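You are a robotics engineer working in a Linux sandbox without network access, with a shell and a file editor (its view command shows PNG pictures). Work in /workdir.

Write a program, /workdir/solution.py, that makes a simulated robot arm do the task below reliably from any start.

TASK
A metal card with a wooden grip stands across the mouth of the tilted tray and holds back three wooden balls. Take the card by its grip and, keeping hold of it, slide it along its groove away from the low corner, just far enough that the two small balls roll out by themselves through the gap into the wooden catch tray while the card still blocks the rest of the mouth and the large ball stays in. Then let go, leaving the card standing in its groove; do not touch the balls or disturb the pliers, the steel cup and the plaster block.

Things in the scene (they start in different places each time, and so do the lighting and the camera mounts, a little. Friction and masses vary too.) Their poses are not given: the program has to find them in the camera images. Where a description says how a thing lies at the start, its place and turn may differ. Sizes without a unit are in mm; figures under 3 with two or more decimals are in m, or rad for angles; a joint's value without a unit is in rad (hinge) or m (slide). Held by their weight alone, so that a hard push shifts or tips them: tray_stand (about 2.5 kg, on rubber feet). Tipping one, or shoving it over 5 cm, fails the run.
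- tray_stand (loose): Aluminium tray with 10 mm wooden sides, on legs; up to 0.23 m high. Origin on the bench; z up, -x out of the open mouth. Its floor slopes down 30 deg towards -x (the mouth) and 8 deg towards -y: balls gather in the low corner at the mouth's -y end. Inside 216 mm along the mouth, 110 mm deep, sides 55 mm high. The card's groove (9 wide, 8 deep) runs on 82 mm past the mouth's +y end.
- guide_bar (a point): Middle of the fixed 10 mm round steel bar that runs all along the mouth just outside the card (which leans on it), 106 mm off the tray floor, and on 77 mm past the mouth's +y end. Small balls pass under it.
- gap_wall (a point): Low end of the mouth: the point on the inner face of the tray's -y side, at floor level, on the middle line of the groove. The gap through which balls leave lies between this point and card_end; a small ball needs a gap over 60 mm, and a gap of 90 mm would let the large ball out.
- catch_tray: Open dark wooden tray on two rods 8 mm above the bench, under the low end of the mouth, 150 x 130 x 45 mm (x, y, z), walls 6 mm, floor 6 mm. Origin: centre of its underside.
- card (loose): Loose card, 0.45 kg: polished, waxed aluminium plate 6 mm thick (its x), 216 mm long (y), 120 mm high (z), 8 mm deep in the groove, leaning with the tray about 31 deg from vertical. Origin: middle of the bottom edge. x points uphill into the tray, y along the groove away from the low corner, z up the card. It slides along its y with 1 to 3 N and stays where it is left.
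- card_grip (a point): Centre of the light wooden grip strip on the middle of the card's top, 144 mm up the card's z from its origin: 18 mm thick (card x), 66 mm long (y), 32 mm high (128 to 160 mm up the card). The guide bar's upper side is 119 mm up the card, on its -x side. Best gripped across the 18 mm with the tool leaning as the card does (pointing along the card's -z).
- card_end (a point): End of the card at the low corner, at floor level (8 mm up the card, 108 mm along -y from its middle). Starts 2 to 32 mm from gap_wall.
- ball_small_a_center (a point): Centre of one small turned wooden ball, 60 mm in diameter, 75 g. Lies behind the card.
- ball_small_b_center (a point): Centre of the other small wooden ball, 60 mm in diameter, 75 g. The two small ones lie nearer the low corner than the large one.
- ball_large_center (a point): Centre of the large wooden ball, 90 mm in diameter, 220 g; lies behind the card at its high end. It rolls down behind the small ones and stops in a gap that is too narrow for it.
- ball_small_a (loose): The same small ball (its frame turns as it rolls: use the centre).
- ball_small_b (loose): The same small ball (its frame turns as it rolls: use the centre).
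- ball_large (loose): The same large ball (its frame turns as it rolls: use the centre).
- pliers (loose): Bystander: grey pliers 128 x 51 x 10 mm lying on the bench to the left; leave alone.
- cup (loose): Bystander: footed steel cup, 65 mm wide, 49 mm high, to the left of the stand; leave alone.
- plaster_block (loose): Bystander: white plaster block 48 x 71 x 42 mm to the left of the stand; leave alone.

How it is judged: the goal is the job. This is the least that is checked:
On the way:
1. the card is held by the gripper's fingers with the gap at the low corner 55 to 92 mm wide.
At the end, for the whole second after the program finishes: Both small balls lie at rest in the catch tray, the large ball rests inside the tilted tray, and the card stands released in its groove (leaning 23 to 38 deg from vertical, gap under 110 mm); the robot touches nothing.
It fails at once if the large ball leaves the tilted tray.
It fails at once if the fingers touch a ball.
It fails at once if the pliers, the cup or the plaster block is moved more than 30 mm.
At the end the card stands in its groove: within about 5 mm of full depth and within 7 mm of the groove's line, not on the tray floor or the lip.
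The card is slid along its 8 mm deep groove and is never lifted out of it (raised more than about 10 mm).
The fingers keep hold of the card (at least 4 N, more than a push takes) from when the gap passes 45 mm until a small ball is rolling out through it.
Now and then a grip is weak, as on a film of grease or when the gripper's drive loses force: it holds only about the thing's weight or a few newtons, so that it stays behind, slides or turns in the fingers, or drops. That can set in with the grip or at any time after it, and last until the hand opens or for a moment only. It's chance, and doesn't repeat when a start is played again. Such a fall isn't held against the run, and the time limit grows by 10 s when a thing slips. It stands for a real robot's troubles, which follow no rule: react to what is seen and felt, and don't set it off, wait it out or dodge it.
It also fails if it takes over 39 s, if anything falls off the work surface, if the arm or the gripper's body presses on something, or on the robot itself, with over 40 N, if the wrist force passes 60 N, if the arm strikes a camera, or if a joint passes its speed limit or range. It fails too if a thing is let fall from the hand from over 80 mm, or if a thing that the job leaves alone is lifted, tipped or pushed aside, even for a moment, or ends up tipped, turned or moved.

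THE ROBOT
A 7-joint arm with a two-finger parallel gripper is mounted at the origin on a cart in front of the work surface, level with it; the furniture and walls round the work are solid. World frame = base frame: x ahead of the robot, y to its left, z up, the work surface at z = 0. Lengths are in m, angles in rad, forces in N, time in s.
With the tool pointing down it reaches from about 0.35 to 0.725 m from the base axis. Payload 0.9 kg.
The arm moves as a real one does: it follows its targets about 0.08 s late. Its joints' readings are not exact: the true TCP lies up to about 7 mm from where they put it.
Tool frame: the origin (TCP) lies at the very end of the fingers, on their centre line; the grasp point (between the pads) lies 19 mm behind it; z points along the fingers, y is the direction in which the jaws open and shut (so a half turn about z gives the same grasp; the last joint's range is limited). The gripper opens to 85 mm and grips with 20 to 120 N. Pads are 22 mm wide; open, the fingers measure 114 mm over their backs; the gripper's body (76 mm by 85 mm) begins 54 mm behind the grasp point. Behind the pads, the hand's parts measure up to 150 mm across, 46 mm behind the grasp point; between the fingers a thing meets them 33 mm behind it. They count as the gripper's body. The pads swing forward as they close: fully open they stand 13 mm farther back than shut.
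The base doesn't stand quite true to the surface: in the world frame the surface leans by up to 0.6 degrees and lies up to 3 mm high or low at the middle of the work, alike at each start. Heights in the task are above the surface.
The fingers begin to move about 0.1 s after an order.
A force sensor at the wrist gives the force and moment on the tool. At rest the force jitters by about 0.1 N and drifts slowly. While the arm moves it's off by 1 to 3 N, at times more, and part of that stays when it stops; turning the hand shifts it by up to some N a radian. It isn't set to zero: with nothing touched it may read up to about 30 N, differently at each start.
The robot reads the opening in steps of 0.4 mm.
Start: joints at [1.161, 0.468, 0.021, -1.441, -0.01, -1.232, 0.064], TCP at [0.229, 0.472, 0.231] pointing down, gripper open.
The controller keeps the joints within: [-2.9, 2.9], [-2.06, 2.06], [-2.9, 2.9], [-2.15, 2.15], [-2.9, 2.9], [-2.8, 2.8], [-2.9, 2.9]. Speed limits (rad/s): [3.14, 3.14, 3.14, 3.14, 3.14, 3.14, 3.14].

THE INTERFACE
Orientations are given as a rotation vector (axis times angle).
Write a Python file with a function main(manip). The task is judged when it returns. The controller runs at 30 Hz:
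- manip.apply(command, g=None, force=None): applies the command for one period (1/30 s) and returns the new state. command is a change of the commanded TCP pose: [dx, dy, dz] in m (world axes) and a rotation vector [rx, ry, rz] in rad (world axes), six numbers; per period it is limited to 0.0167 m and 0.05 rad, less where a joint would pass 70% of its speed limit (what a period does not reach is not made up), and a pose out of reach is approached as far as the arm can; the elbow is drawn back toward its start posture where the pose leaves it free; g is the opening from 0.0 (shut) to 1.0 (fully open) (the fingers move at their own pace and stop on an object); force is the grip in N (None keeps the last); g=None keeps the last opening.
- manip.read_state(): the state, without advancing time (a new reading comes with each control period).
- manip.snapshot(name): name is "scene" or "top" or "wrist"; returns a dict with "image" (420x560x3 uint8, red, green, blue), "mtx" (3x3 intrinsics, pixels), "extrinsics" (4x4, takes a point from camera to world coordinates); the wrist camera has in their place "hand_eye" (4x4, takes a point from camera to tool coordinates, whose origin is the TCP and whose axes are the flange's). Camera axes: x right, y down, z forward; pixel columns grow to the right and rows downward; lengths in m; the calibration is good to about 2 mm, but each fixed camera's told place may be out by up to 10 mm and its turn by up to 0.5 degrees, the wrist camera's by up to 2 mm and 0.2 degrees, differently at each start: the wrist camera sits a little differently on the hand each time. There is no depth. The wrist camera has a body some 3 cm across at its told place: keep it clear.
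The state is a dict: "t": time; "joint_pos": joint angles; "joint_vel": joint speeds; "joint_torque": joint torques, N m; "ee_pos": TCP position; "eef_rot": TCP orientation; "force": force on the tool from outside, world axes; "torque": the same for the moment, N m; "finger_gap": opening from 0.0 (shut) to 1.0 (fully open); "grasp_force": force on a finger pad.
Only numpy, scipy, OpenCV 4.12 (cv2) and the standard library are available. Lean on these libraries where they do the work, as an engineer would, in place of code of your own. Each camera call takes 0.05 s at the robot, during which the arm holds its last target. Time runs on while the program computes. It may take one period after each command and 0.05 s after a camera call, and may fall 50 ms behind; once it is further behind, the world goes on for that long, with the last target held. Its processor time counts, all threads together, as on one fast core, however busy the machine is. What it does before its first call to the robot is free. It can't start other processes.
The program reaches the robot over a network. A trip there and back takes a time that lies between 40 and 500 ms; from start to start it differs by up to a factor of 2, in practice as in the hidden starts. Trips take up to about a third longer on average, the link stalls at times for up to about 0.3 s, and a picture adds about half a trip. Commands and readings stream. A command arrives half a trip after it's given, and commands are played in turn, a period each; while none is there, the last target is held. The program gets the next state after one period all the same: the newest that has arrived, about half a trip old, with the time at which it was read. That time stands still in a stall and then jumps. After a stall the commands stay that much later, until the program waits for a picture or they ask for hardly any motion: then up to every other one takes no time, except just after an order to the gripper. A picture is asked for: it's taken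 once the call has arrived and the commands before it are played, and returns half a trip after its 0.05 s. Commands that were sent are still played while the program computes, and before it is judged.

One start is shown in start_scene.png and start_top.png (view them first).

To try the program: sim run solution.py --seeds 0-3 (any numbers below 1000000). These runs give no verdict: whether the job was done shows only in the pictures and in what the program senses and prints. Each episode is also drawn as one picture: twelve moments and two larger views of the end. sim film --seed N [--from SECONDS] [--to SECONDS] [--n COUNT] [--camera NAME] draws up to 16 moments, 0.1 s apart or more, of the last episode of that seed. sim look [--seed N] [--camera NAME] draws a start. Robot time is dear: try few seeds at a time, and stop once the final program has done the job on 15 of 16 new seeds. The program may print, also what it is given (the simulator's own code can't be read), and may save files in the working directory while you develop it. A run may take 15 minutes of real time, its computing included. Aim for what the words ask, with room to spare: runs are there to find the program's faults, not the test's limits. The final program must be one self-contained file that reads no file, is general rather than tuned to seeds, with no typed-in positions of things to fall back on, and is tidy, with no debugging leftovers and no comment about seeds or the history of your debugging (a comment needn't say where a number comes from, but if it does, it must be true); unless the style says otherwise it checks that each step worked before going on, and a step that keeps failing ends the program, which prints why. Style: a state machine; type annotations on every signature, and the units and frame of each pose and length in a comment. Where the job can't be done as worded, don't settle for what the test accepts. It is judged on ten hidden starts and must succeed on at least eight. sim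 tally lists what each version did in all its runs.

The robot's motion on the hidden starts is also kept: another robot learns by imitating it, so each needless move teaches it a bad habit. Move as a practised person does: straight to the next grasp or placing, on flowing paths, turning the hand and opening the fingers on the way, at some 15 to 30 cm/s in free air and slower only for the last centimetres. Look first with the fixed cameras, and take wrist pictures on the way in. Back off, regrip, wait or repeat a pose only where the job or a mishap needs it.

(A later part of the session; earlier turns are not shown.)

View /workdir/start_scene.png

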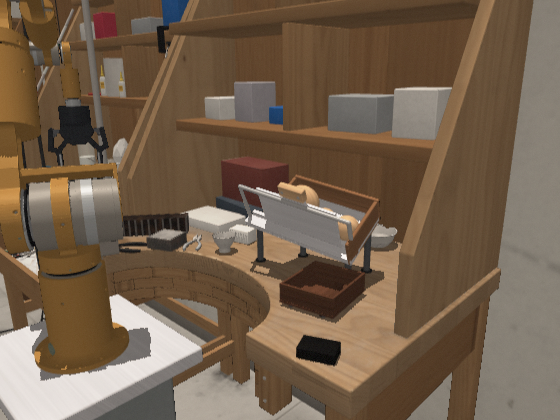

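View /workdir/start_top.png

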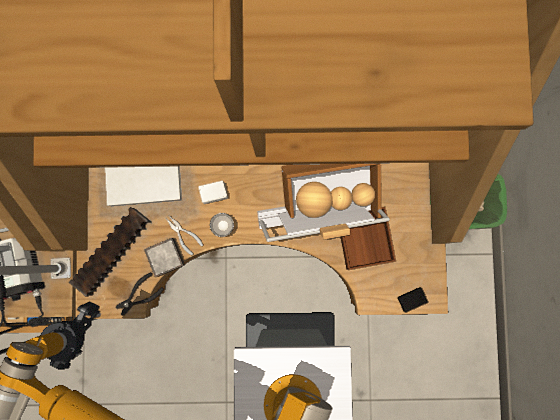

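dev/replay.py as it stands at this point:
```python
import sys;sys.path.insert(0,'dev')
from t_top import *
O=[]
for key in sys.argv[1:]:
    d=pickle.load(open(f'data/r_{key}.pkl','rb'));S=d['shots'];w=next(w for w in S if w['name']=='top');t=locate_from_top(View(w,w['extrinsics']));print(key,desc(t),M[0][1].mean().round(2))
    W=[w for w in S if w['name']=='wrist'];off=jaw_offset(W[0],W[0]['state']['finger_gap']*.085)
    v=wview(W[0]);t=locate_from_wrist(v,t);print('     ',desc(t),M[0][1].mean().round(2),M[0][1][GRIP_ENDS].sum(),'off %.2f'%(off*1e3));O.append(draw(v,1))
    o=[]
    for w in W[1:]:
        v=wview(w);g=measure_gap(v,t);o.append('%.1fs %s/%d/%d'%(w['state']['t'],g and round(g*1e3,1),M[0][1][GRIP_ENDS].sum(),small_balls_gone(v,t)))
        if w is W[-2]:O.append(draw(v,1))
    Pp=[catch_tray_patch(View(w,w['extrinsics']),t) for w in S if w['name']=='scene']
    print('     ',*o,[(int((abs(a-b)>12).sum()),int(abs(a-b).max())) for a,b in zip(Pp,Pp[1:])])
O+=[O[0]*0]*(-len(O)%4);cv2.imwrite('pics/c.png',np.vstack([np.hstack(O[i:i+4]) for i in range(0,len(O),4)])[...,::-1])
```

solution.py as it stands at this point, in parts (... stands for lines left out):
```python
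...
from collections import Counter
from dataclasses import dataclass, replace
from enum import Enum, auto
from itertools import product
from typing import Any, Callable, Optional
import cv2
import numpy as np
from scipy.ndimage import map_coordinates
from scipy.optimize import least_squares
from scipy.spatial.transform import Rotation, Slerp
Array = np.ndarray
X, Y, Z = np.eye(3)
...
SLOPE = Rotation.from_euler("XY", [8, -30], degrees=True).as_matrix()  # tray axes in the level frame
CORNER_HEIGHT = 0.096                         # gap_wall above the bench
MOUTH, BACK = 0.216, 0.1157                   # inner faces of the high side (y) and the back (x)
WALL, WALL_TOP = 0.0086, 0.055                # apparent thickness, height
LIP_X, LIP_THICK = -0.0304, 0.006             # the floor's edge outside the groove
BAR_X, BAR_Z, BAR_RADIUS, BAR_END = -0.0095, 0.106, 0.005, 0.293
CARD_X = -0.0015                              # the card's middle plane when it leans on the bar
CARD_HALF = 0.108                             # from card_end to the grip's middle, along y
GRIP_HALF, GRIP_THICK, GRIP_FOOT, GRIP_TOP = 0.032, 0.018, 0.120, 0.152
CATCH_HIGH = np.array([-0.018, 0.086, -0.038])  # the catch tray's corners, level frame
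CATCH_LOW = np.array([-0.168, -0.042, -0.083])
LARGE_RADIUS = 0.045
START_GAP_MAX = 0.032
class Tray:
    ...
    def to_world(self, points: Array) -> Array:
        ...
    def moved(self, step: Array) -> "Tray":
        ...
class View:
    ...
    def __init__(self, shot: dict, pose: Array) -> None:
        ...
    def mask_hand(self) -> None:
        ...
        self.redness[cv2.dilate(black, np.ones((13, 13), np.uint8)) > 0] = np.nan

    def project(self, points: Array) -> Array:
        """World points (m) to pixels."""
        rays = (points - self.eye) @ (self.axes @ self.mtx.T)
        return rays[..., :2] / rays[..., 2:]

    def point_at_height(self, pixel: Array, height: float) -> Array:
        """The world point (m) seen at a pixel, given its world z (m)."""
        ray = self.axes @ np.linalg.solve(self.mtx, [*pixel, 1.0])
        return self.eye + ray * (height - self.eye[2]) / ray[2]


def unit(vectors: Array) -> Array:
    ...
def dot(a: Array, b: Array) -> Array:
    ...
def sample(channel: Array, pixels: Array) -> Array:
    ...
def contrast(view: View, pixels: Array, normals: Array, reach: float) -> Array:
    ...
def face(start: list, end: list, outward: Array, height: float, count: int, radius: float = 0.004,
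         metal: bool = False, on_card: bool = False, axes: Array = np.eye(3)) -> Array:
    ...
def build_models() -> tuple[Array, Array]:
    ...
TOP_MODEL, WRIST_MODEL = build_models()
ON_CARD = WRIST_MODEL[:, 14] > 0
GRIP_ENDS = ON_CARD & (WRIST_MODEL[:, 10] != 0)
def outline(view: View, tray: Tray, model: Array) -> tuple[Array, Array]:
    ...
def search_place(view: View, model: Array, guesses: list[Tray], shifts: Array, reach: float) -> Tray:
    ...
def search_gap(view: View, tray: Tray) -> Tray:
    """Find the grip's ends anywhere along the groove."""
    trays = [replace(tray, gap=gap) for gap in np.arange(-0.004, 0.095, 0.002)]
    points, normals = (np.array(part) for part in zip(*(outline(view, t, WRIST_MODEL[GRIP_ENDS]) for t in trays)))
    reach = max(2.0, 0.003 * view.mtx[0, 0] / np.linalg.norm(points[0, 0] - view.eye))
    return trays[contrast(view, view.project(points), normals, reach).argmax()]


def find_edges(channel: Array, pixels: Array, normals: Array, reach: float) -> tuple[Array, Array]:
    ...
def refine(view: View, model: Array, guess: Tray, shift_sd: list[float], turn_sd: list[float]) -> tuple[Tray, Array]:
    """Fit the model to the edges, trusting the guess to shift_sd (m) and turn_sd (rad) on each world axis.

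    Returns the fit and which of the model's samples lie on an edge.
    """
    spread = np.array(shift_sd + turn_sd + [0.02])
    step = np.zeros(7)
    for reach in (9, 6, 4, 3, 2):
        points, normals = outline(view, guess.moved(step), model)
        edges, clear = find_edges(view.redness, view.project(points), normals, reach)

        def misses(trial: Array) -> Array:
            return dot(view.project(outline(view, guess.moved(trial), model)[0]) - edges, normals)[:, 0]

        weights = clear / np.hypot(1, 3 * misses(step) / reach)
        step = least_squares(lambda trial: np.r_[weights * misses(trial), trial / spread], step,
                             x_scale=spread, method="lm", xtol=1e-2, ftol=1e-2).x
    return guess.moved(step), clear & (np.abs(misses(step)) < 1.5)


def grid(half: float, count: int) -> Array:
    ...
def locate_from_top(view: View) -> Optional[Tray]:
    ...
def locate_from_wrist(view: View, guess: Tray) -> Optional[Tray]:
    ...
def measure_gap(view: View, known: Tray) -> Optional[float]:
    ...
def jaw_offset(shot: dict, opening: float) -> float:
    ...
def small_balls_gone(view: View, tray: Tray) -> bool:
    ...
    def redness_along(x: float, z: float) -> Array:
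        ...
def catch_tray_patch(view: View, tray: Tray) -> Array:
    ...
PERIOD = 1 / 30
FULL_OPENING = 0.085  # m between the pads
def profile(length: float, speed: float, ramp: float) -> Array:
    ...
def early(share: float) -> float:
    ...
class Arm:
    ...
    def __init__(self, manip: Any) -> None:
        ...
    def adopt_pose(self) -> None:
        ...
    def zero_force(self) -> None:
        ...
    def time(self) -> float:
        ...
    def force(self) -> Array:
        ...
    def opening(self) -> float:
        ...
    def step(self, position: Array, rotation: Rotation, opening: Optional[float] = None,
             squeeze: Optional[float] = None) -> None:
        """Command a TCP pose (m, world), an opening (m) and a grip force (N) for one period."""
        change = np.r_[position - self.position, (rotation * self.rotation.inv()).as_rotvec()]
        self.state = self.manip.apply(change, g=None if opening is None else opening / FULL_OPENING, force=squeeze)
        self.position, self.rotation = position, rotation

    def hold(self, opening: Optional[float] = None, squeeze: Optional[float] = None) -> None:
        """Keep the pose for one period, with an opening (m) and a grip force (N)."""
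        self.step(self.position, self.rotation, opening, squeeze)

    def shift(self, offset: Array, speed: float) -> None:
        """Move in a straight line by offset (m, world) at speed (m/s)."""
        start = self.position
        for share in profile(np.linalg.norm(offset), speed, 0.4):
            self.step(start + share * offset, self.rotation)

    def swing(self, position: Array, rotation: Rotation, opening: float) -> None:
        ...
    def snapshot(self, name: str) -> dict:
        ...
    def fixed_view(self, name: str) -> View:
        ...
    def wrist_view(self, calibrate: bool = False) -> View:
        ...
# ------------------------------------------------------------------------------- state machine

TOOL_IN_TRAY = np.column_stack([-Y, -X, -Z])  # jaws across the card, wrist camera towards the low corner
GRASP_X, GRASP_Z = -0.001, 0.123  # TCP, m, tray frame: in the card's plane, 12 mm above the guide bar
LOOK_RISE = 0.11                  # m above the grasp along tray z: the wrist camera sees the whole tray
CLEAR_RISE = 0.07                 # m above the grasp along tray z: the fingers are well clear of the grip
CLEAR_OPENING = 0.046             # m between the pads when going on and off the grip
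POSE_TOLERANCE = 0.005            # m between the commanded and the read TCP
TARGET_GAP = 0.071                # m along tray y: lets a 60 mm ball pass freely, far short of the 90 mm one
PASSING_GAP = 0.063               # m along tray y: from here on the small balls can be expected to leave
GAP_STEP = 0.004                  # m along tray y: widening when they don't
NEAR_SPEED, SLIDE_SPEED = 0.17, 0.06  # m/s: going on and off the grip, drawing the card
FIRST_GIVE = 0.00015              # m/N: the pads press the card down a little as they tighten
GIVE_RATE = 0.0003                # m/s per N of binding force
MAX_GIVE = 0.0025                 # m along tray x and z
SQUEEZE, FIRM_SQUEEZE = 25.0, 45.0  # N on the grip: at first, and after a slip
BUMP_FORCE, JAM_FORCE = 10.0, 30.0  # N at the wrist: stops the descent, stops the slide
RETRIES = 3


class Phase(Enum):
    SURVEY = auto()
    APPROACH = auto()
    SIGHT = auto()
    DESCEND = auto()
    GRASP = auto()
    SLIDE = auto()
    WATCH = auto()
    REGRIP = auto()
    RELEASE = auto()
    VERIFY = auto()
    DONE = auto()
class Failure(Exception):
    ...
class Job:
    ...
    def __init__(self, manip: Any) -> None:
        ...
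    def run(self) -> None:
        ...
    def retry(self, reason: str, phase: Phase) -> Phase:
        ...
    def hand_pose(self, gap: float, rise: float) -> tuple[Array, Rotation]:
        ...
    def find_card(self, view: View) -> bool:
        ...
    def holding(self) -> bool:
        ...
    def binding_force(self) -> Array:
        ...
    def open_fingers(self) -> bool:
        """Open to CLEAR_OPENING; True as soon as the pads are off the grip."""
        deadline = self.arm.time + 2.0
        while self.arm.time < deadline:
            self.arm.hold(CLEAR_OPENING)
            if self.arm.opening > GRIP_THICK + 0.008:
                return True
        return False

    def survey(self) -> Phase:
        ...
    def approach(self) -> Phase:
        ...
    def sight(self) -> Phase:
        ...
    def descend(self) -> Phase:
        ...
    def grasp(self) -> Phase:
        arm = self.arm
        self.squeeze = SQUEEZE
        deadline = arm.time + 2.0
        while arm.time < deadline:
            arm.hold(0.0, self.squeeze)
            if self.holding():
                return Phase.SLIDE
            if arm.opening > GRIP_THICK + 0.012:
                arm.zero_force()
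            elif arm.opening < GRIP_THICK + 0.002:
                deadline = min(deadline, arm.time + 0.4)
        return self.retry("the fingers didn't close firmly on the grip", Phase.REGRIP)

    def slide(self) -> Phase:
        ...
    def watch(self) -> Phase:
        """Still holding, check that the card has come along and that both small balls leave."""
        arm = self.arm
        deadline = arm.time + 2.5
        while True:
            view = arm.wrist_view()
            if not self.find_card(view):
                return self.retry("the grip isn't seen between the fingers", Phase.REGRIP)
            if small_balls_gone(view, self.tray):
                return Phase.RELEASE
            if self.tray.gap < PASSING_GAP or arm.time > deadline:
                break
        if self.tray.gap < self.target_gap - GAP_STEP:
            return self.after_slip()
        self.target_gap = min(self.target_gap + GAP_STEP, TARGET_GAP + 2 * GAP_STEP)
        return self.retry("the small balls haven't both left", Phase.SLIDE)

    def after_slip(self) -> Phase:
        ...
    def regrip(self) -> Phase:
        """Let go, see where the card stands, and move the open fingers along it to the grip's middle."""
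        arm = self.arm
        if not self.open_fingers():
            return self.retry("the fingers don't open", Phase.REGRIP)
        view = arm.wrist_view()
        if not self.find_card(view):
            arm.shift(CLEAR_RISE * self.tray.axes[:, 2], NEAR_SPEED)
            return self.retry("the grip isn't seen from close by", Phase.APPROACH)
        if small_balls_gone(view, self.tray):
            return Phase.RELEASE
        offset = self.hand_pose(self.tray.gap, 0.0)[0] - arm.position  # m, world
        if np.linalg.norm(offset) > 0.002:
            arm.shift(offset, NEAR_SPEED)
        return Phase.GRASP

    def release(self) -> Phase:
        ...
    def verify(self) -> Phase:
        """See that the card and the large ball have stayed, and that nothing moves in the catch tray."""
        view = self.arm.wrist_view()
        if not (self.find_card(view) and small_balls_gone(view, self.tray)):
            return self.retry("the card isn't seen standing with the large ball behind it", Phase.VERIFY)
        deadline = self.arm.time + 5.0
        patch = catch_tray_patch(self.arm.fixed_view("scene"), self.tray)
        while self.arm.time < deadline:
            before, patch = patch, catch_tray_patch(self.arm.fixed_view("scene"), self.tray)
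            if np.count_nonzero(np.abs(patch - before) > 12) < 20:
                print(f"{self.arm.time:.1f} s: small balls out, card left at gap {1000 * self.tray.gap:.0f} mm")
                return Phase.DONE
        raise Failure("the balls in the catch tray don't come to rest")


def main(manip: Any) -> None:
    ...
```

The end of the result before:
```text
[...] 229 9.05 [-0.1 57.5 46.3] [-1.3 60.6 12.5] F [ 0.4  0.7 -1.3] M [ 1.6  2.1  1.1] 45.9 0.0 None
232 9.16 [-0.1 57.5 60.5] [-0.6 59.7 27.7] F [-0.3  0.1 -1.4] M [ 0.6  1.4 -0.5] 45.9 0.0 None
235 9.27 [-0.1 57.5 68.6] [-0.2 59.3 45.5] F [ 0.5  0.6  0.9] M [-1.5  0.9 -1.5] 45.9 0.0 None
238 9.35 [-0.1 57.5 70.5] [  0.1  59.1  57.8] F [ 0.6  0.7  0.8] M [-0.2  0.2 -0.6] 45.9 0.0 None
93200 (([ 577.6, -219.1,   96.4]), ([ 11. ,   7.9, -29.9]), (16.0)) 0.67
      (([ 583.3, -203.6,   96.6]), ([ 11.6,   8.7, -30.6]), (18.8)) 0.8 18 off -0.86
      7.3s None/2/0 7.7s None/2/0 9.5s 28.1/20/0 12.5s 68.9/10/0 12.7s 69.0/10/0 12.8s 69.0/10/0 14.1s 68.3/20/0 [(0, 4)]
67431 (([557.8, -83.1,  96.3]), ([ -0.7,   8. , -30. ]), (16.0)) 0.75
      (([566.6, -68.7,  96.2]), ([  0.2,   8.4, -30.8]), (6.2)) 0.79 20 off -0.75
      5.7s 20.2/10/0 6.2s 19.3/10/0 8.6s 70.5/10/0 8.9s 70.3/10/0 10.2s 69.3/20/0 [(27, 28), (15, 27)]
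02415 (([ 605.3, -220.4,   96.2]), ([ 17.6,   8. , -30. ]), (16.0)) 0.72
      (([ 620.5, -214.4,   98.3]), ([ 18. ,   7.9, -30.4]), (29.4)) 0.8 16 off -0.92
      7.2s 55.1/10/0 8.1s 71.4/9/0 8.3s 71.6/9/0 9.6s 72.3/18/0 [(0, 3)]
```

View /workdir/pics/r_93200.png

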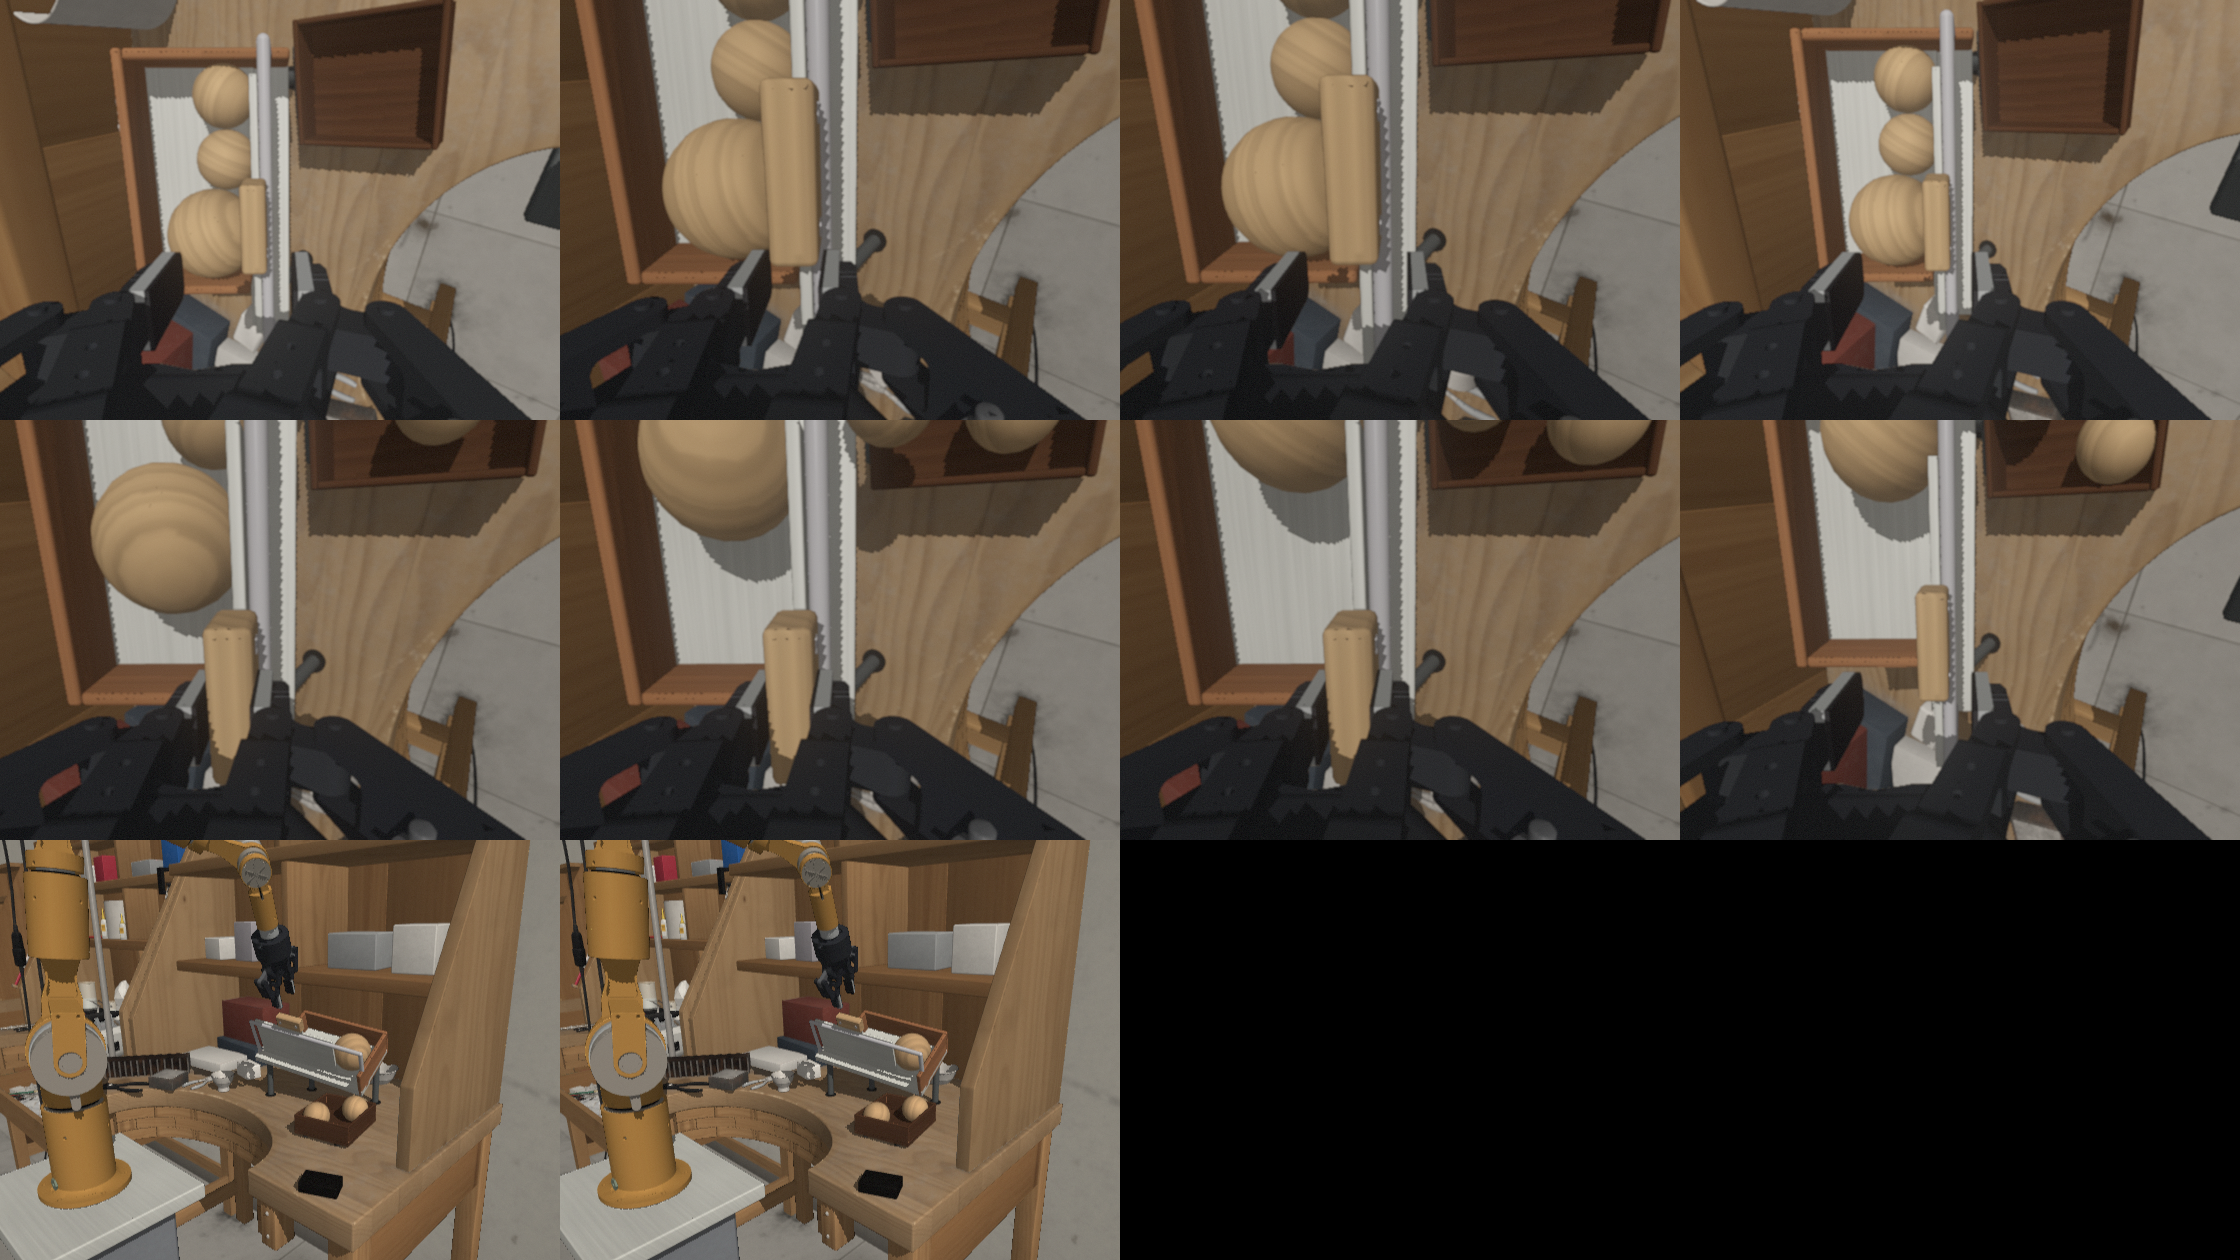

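```bash
cd /workdir; python3 - <<'E'
s=open('solution.py').read()
def R(a,b):
    global s
    assert a in s,a
    s=s.replace(a,b)
R("    def point_at_height(",'''    def zoom(self, points: Array) -> Array:
        """The pixels that a millimetre spans at these world points (m), but at least one."""
        return np.maximum(1, 0.001 * self.mtx[0, 0] / np.linalg.norm(points - self.eye, axis=-1, keepdims=True))

    def point_at_height(''')
R('''    reach = max(2.0, 0.003 * view.mtx[0, 0] / np.linalg.norm(points[0, 0] - view.eye))
    return trays[contrast(view, view.project(points), normals, reach).argmax()]''','''    return trays[contrast(view, view.project(points), normals * view.zoom(points), 3.0).argmax()]''')
R("        edges, clear = find_edges(view.redness, view.project(points), normals, reach)","        zoom = view.zoom(points)\n        edges, clear = find_edges(view.redness, view.project(points), normals * zoom, reach)")
R("- edges, normals)[:, 0]","- edges, normals / zoom)[:, 0]")
R('''        arm = self.arm
        self.squeeze = SQUEEZE
        deadline = arm.time + 2.0
        while arm.time < deadline:
            arm.hold(0.0, self.squeeze)
''','''        """Close on the grip, easing the hand up by as much as the pads swing forward in tightening."""
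        arm = self.arm
        self.squeeze = SQUEEZE
        start, closing, deadline = arm.position, 0.0, arm.time + 2.0  # m, world; s; s
        while arm.time < deadline:
            closing += PERIOD
            rise = np.interp(closing, CONTACT_TIMES, [0, PAD_SWING])  # m, tray z
            arm.step(start + rise * self.tray.axes[:, 2], arm.rotation, 0.0, self.squeeze)
''')
R("FIRST_GIVE = 0.00015              # m/N: the pads press the card down a little as they tighten\n",'''CONTACT_TIMES = (0.15, 0.3)       # s after the order to close: the pads near the grip, and reach it
PAD_SWING = 0.001                 # m along tool z
FIRST_GIVE = 0.0001               # m per N of binding force left by the grasp
''')
R("MAX_GIVE = 0.0025  ","MAX_GIVE = 0.002   ")
R("> 12) < 20:","> 12) < 5:");R("np.linalg.norm(offset) > 0.002","np.linalg.norm(offset) > POSE_TOLERANCE")
R("# m between the commanded and the read TCP","# m: a TCP this near to where it should be counts as there")
R('''    def hold(self, opening: Optional[float] = None, squeeze: Optional[float] = None) -> None:
        """Keep the pose for one period, with an opening (m) and a grip force (N)."""
        self.step(self.position, self.rotation, opening, squeeze)

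''','')
R("self.arm.hold(CLEAR_OPENING)","self.arm.step(self.arm.position, self.arm.rotation, CLEAR_OPENING)")
open('solution.py','w').write(s)
E
sed -i 's/small_balls_gone(v,t)/small_balls_gone(v,replace(t,gap=g or 0))/' dev/replay.py
python3 dev/replay.py 93200 67431 02415 96776 46053 81553 26966 06615| sed 's/array//g;s/np.float64//g'
t(){ (cat solution.py; echo "AFTER,LAST,FELT=$1"; cat dev/fault.py dev/rec.py) > dev/runf.py; sim run dev/runf.py --seeds $2; }
t 10,999,28 25; cat solution.py dev/rec.py > dev/run.py; sim run dev/run.py --seeds 59
```

```bash
cd /workdir; cat solution.py | head -250
```

```text
93200 (([ 577.6, -219.1,   96.4]), ([ 11. ,   7.9, -29.9]), (16.0)) 0.67
      (([ 583.2, -203.7,   96.6]), ([ 11.6,   8.7, -30.6]), (18.7)) 0.8 18 off -0.86
      7.3s 13.9/5/0 7.7s 14.0/5/0 9.5s 27.9/20/0 12.5s 68.9/10/0 12.7s 68.9/10/0 12.8s 69.0/10/1 14.1s 68.1/20/1 [(0, 4)]
67431 (([557.8, -83.1,  96.3]), ([ -0.7,   8. , -30. ]), (16.0)) 0.75
      (([566.5, -68.7,  96.4]), ([  0.2,   8.4, -30.8]), (6.0)) 0.79 20 off -0.75
      5.7s 20.1/10/0 6.2s 18.9/10/0 8.6s 70.4/10/0 8.9s 70.2/10/1 10.2s 69.2/20/1 [(27, 28), (15, 27)]
02415 (([ 605.3, -220.4,   96.2]), ([ 17.6,   8. , -30. ]), (16.0)) 0.72
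      (([ 620.5, -214.4,   98.3]), ([ 18. ,   7.9, -30.4]), (29.3)) 0.8 16 off -0.92
      7.2s 54.9/10/0 8.1s 71.4/10/0 8.3s 71.6/10/1 9.6s 72.3/19/1 [(0, 3)]
96776 (([ 469.1, -217.1,   95.8]), ([ -6.6,   8. , -30. ]), (16.0)) 0.89
      (([ 468.5, -223. ,   96.9]), ([ -6.1,   8.2, -30.6]), (5.2)) 0.85 20 off -0.21
      7.2s 70.6/10/0 7.4s 70.7/10/0 7.5s 70.8/10/1 8.8s 70.9/20/1 [(0, 3)]
46053 (([ 493.5, -189.1,   96.2]), ([ -2.7,   8. , -30. ]), (16.0)) 0.8
      (([ 489.6, -178.5,   95.3]), ([ -2.6,   8. , -30.9]), (20.9)) 0.84 20 off -1.12
      6.6s 70.4/10/0 6.8s 70.7/10/1 8.1s 71.1/20/1 [(0, 5)]
81553 (([ 496.5, -239.7,   96.1]), ([  7.2,   8. , -30. ]), (16.0)) 0.74
      (([ 508.4, -239.3,   95.9]), ([  7.8,   8. , -30.3]), (2.7)) 0.83 17 off -0.48
      7.2s 69.8/10/0 7.4s 69.9/10/1 8.8s 70.1/19/1 [(0, 4)]
26966 (([ 553.3, -216.7,   95.9]), ([ 16.7,   8. , -30. ]), (16.0)) 0.84
      (([ 565.5, -224.3,   97.7]), ([ 17.3,   8.1, -30.5]), (14.0)) 0.85 20 off -1.71
      5.2s 13.2/10/0 7.6s 71.4/10/0 7.9s 71.7/10/1 8.2s 71.7/10/1 8.5s 71.7/10/1 10.4s 72.0/17/1 [(1158, 150), (1003, 102), (118, 45), (5, 16), (12, 30)]
06615 (([ 519.7, -183. ,   96.3]), ([ -9.1,   8. , -30. ]), (16.0)) 0.86
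      (([ 516.1, -178.9,   95.5]), ([ -8.4,   8.3, -30.7]), (22.7)) 0.87 20 off 0.00
      5.0s 22.0/10/0 7.3s 71.7/10/0 7.7s 71.7/10/1 8.0s 71.8/10/1 8.4s 71.7/10/1 10.4s 70.8/20/1 [(1216, 147), (461, 95), (48, 32), (14, 21), (308, 100)]
seed 25: ran (13.8 s, 0.05 s of it while the program computed)
  peaks (forces smoothed over 0.04 s; joint_speed as a share of its limit): {'wrist_N': 5.2, 'joint_speed': 0.16}
  printed:
    rec 11712
    3.8 s: card found, gap 7 mm
    7.1 s: the grip doesn't hold; next REGRIP
    12.5 s: small balls out, card left at gap 70 mm
seed 25 drawn, picture: /workdir/pics/film_13_25.png
1 run
seed 59: ran (11.21 s, 0.12 s of it while the program computed)
  peaks (forces smoothed over 0.04 s; joint_speed as a share of its limit): {'wrist_N': 4.61, 'joint_speed': 0.34}
  printed:
    rec 67431
    3.1 s: card found, gap 6 mm
    9.9 s: small balls out, card left at gap 69 mm
seed 59 drawn, picture: /workdir/pics/film_14_59.png
1 run
```

```text
"""Slide the card along its groove until the two small balls roll out, then let go.

Lengths are in m, angles in rad, forces in N and times in s; image measures are in pixels.
Frames:
  world  the robot's base: x ahead, y left, z up.
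  tray   origin at gap_wall, x uphill, y along the groove away from the low corner, z up the card.
  level  origin at gap_wall, with the stand's axes (the tray frame without its slope).
  tool   origin at the TCP, z along the fingers, y across the jaws.
"""
from collections import Counter
from dataclasses import dataclass, replace
from enum import Enum, auto
from itertools import product
from typing import Any, Callable, Optional

import cv2
import numpy as np
from scipy.ndimage import map_coordinates
from scipy.optimize import least_squares
from scipy.spatial.transform import Rotation, Slerp

Array = np.ndarray
X, Y, Z = np.eye(3)

# Shape of the things (m, tray frame unless noted): as described, or as measured in wrist pictures.
SLOPE = Rotation.from_euler("XY", [8, -30], degrees=True).as_matrix()  # tray axes in the level frame
CORNER_HEIGHT = 0.096                         # gap_wall above the bench
MOUTH, BACK = 0.216, 0.1157                   # inner faces of the high side (y) and the back (x)
WALL, WALL_TOP = 0.0086, 0.055                # apparent thickness, height
LIP_X, LIP_THICK = -0.0304, 0.006             # the floor's edge outside the groove
BAR_X, BAR_Z, BAR_RADIUS, BAR_END = -0.0095, 0.106, 0.005, 0.293
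CARD_X = -0.0015                              # the card's middle plane when it leans on the bar
CARD_HALF = 0.108                             # from card_end to the grip's middle, along y
GRIP_HALF, GRIP_THICK, GRIP_FOOT, GRIP_TOP = 0.032, 0.018, 0.120, 0.152
CATCH_HIGH = np.array([-0.018, 0.086, -0.038])  # the catch tray's corners, level frame
CATCH_LOW = np.array([-0.168, -0.042, -0.083])
LARGE_RADIUS = 0.045
START_GAP_MAX = 0.032


# ---------------------------------------------------------------------------------- perception

@dataclass(frozen=True)
class Tray:
    """Where the tray and its card are."""
    origin: Array  # gap_wall, m, world
    axes: Array    # columns: the tray's axes in the world
    gap: float     # from gap_wall to card_end, m, along tray y

    def to_world(self, points: Array) -> Array:
        """Points in m, from the tray frame to the world."""
        return self.origin + np.asarray(points) @ self.axes.T

    def moved(self, step: Array) -> "Tray":
        """step: shift (m) and rotation vector (rad), both in world axes, and change of gap (m)."""
        turn = Rotation.from_rotvec(step[3:6]).as_matrix()
        return Tray(self.origin + step[:3], turn @ self.axes, self.gap + step[6])


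class View:
    """A picture with its camera. Its redness ignores shade and tells metal, light and dark wood apart."""

    def __init__(self, shot: dict, pose: Array) -> None:
        """pose: 4x4, camera to world, m."""
        self.mtx, self.axes, self.eye = shot["mtx"], pose[:3, :3], pose[:3, 3]
        self.smooth = cv2.GaussianBlur(shot["image"].astype(np.float32), (0, 0), 0.6)
        self.redness = cv2.transform(cv2.log(self.smooth + 8), np.float32([[2, -1, -1]]))

    def mask_hand(self) -> None:
        """Mark the black fingers and their surroundings as unseen (NaN)."""
        black = (self.smooth[..., 0] < 45) & (self.redness < 0.45)
        black = cv2.erode(black.astype(np.uint8), np.ones((5, 5), np.uint8))
        self.redness[cv2.dilate(black, np.ones((13, 13), np.uint8)) > 0] = np.nan

    def project(self, points: Array) -> Array:
        """World points (m) to pixels."""
        rays = (points - self.eye) @ (self.axes @ self.mtx.T)
        return rays[..., :2] / rays[..., 2:]

    def zoom(self, points: Array) -> Array:
        """The pixels that a millimetre spans at these world points (m), but at least one."""
        return np.maximum(1, 0.001 * self.mtx[0, 0] / np.linalg.norm(points - self.eye, axis=-1, keepdims=True))

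    def point_at_height(self, pixel: Array, height: float) -> Array:
        """The world point (m) seen at a pixel, given its world z (m)."""
        ray = self.axes @ np.linalg.solve(self.mtx, [*pixel, 1.0])
        return self.eye + ray * (height - self.eye[2]) / ray[2]


def unit(vectors: Array) -> Array:
    return vectors / np.linalg.norm(vectors, axis=-1, keepdims=True)


def dot(a: Array, b: Array) -> Array:
    return np.sum(a * b, axis=-1, keepdims=True)


def sample(channel: Array, pixels: Array) -> Array:
    """A channel's values at pixels (column, row); NaN outside the picture."""
    return map_coordinates(channel, [pixels[..., 1], pixels[..., 0]], order=1, cval=np.nan)


def contrast(view: View, pixels: Array, normals: Array, reach: float) -> Array:
    """How well edges at these pixels are borne out (-1 to 1), averaged over the last axis of points."""
    rise = sample(view.redness, pixels + reach * normals) - sample(view.redness, pixels - reach * normals)
    return np.clip(np.nan_to_num(rise) / 0.4, -1, 1).mean(axis=-1)


def face(start: list, end: list, outward: Array, height: float, count: int, radius: float = 0.004,
         metal: bool = False, on_card: bool = False, axes: Array = np.eye(3)) -> Array:
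    """Samples of an upright face whose rounded top edge runs from start to end (m, in the given axes).

    A row holds, in the tray frame: top and foot centres of the rounding, direction of the edge, outward
    normal, radius, the sign of the change of redness going outward, and whether it moves with the card.
    """
    top = np.linspace(start, end, count) - radius * (outward + Z)
    foot = top - (height - radius) * Z
    along = unit(top[-1] - top[0])
    rest = np.r_[axes @ along, axes @ outward, radius, 1 if metal else -1, on_card]
    return np.hstack([top @ axes.T, foot @ axes.T, np.tile(rest, (count, 1))])


def build_models() -> tuple[Array, Array]:
    """The faces (m, tray frame) whose outlines show as a change of redness to the top and the wrist camera."""
    bar_x, bar_top, outer = BAR_X - BAR_RADIUS, BAR_Z + BAR_RADIUS, BACK + WALL
    (x0, y0, z0), (x1, y1, z1) = CATCH_LOW, CATCH_HIGH
    catch = dict(height=z1 - z0, count=12, radius=0.001, axes=SLOPE.T)
    both = [
        face([0.01, -WALL, WALL_TOP], [BACK, -WALL, WALL_TOP], -Y, WALL_TOP, 12),
        face([0.07, 0, WALL_TOP], [0.108, 0, WALL_TOP], Y, WALL_TOP, 8),
        face([0.02, MOUTH, WALL_TOP], [0.108, MOUTH, WALL_TOP], -Y, WALL_TOP, 12),
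        face([0.02, MOUTH + WALL, WALL_TOP], [BACK, MOUTH + WALL, WALL_TOP], Y, WALL_TOP, 12),
        face([x0, y0 + 0.01, z1], [x0, y1 - 0.01, z1], -X, **catch),
        face([x0 + 0.01, y1, z1], [x1 - 0.04, y1, z1], Y, **catch),
    ]
    top = [
        face([bar_x, 0, bar_top], [bar_x, BAR_END, bar_top], -X, BAR_RADIUS, 36, BAR_RADIUS, metal=True),
        face([x0 + 0.01, y0, z1], [x1 - 0.04, y0, z1], -Y, **catch),
    ]
    near, far, side = CARD_HALF - GRIP_HALF, CARD_HALF + GRIP_HALF, CARD_X - GRIP_THICK / 2
    grip = dict(height=GRIP_TOP - GRIP_FOOT, count=10, on_card=True)
    wrist = [
        face([LIP_X, 0.01, 0], [LIP_X, MOUTH, 0], -X, LIP_THICK, 24, 0.001, metal=True),
        face([BACK, 0.01, WALL_TOP], [BACK, MOUTH - 0.01, WALL_TOP], -X, WALL_TOP, 24),
        face([outer, 0, WALL_TOP], [outer, MOUTH, WALL_TOP], X, WALL_TOP, 10),
        face([side, near + 0.005, GRIP_TOP], [side, far - 0.005, GRIP_TOP], -X, **grip),
        face([side + 0.003, near, GRIP_TOP], [0, near, GRIP_TOP], -Y, **grip),
        face([side + 0.003, far, GRIP_TOP], [0, far, GRIP_TOP], Y, **grip),
    ]
    return np.vstack(both + top), np.vstack(both + wrist)


TOP_MODEL, WRIST_MODEL = build_models()
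ON_CARD = WRIST_MODEL[:, 14] > 0
GRIP_ENDS = ON_CARD & (WRIST_MODEL[:, 10] != 0)


def outline(view: View, tray: Tray, model: Array) -> tuple[Array, Array]:
    """The faces' silhouette points (m, world) and their image normals, pointing to the redder side."""
    eye = (view.eye - tray.origin) @ tray.axes  # m, tray frame
    slide = model[:, 14:15] * tray.gap * Y
    top, foot, along = model[:, 0:3] + slide, model[:, 3:6] + slide, model[:, 6:9]
    aside = unit(np.cross(along, top - eye))
    aside *= np.sign(dot(aside, model[:, 9:12]))
    points = tray.to_world(np.where(dot(foot - top, aside) > 0, foot, top) + aside * model[:, 12:13])
    normals = (aside @ tray.axes.T @ view.axes)[:, :2]
    return points, unit(normals) * model[:, 13:14]


def search_place(view: View, model: Array, guesses: list[Tray], shifts: Array, reach: float) -> Tray:
    """The best match among all guesses under all shifts (m, world); reach is in pixels."""
    matches = []
    for tray in guesses:
        points, normals = outline(view, tray, model[::2])
        scores = contrast(view, view.project(points + shifts[:, None]), normals, reach)
        matches.append((scores.max(), replace(tray, origin=tray.origin + shifts[scores.argmax()])))
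    return max(matches, key=lambda match: match[0])[1]


def search_gap(view: View, tray: Tray) -> Tray:
    """Find the grip's ends anywhere along the groove."""
    trays = [replace(tray, gap=gap) for gap in np.arange(-0.004, 0.095, 0.002)]
    points, normals = (np.array(part) for part in zip(*(outline(view, t, WRIST_MODEL[GRIP_ENDS]) for t in trays)))
    return trays[contrast(view, view.project(points), normals * view.zoom(points), 3.0).argmax()]


def find_edges(channel: Array, pixels: Array, normals: Array, reach: float) -> tuple[Array, Array]:
    """The steepest rise within reach along each normal: its pixel, and whether it is a clear one."""
    offsets = np.arange(-reach - 1, reach + 1.1, 0.25)
    profile = sample(channel, pixels[:, None] + normals[:, None] * offsets[:, None])
    rise = np.nan_to_num(profile[:, 8:] - profile[:, :-8])
    peak = rise.argmax(axis=1)
    clear = (rise.max(axis=1) > 0.1) & (peak > 0) & (peak < rise.shape[1] - 1)
    return pixels + normals * offsets[peak + 4, None], clear


def refine(view: View, model: Array, guess: Tray, shift_sd: list[float], turn_sd: list[float]) -> tuple[Tray, Array]:
    """Fit the model to the edges, trusting the guess to shift_sd (m) and turn_sd (rad) on each world axis.

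    Returns the fit and which of the model's samples lie on an edge.
    """
    spread = np.array(shift_sd + turn_sd + [0.02])
    step = np.zeros(7)
    for reach in (9, 6, 4, 3, 2):
        points, normals = outline(view, guess.moved(step), model)
        zoom = view.zoom(points)
        edges, clear = find_edges(view.redness, view.project(points), normals * zoom, reach)

        def misses(trial: Array) -> Array:
            return dot(view.project(outline(view, guess.moved(trial), model)[0]) - edges, normals / zoom)[:, 0]

        weights = clear / np.hypot(1, 3 * misses(step) / reach)
        step = least_squares(lambda trial: np.r_[weights * misses(trial), trial / spread], step,
                             x_scale=spread, method="lm", xtol=1e-2, ftol=1e-2).x
    return guess.moved(step), clear & (np.abs(misses(step)) < 1.5)


def grid(half: float, count: int) -> Array:
    """Shifts (m) on a square in the xy plane."""
    ticks = np.linspace(-half, half, count)
    return np.array([[x, y, 0.0] for x in ticks for y in ticks])


def locate_from_top(view: View) -> Optional[Tray]:
    """Correlate the model's outline with the whole picture at each heading, then fit the best match."""
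    half_size = cv2.pyrDown(np.clip(view.redness, 0, 1.2))
    middle = view.mtx[:2, 2]
    guesses = []
    for turn in Rotation.from_euler("z", np.arange(-60, 61, 5), degrees=True).as_matrix():
        tray = Tray(view.point_at_height(middle, CORNER_HEIGHT), turn @ SLOPE, START_GAP_MAX / 2)
        points, normals = outline(view, tray, TOP_MODEL)
        cells = np.round((view.project(points) + np.multiply.outer([3, -3], normals)) / 2).astype(int)
        corner = cells.min(axis=(0, 1))
        columns, rows = (cells - corner).T
        template = np.zeros((rows.max() + 1, columns.max() + 1), np.float32)
        np.add.at(template, (rows, columns), [1, -1])
        scores = cv2.matchTemplate(half_size, template, cv2.TM_CCORR)
        for _ in range(3):
            peak = cv2.minMaxLoc(scores)[3]
            cv2.circle(scores, peak, 8, 0.0, -1)
            guesses.append(replace(tray, origin=view.point_at_height(middle + 2 * (peak - corner), CORNER_HEIGHT)))
    tray = search_place(view, TOP_MODEL, guesses, grid(0.024, 7), 3.0)
    tray, matched = refine(view, TOP_MODEL, tray, [0.01, 0.01, 0.001], [0.002, 0.002, 0.05])
    return tray if matched.mean() > 0.35 else None


def locate_from_wrist(view: View, guess: Tray) -> Optional[Tray]:
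    """Correct a rough pose, and find the card, with a wrist picture of the whole tray."""
    tray = search_place(view, WRIST_MODEL[~ON_CARD], [guess], grid(0.036, 19) @ guess.axes.T, 4.0)
    tray, _ = refine(view, WRIST_MODEL[~ON_CARD], tray, [0.01] * 3, [0.01, 0.01, 0.03])
```

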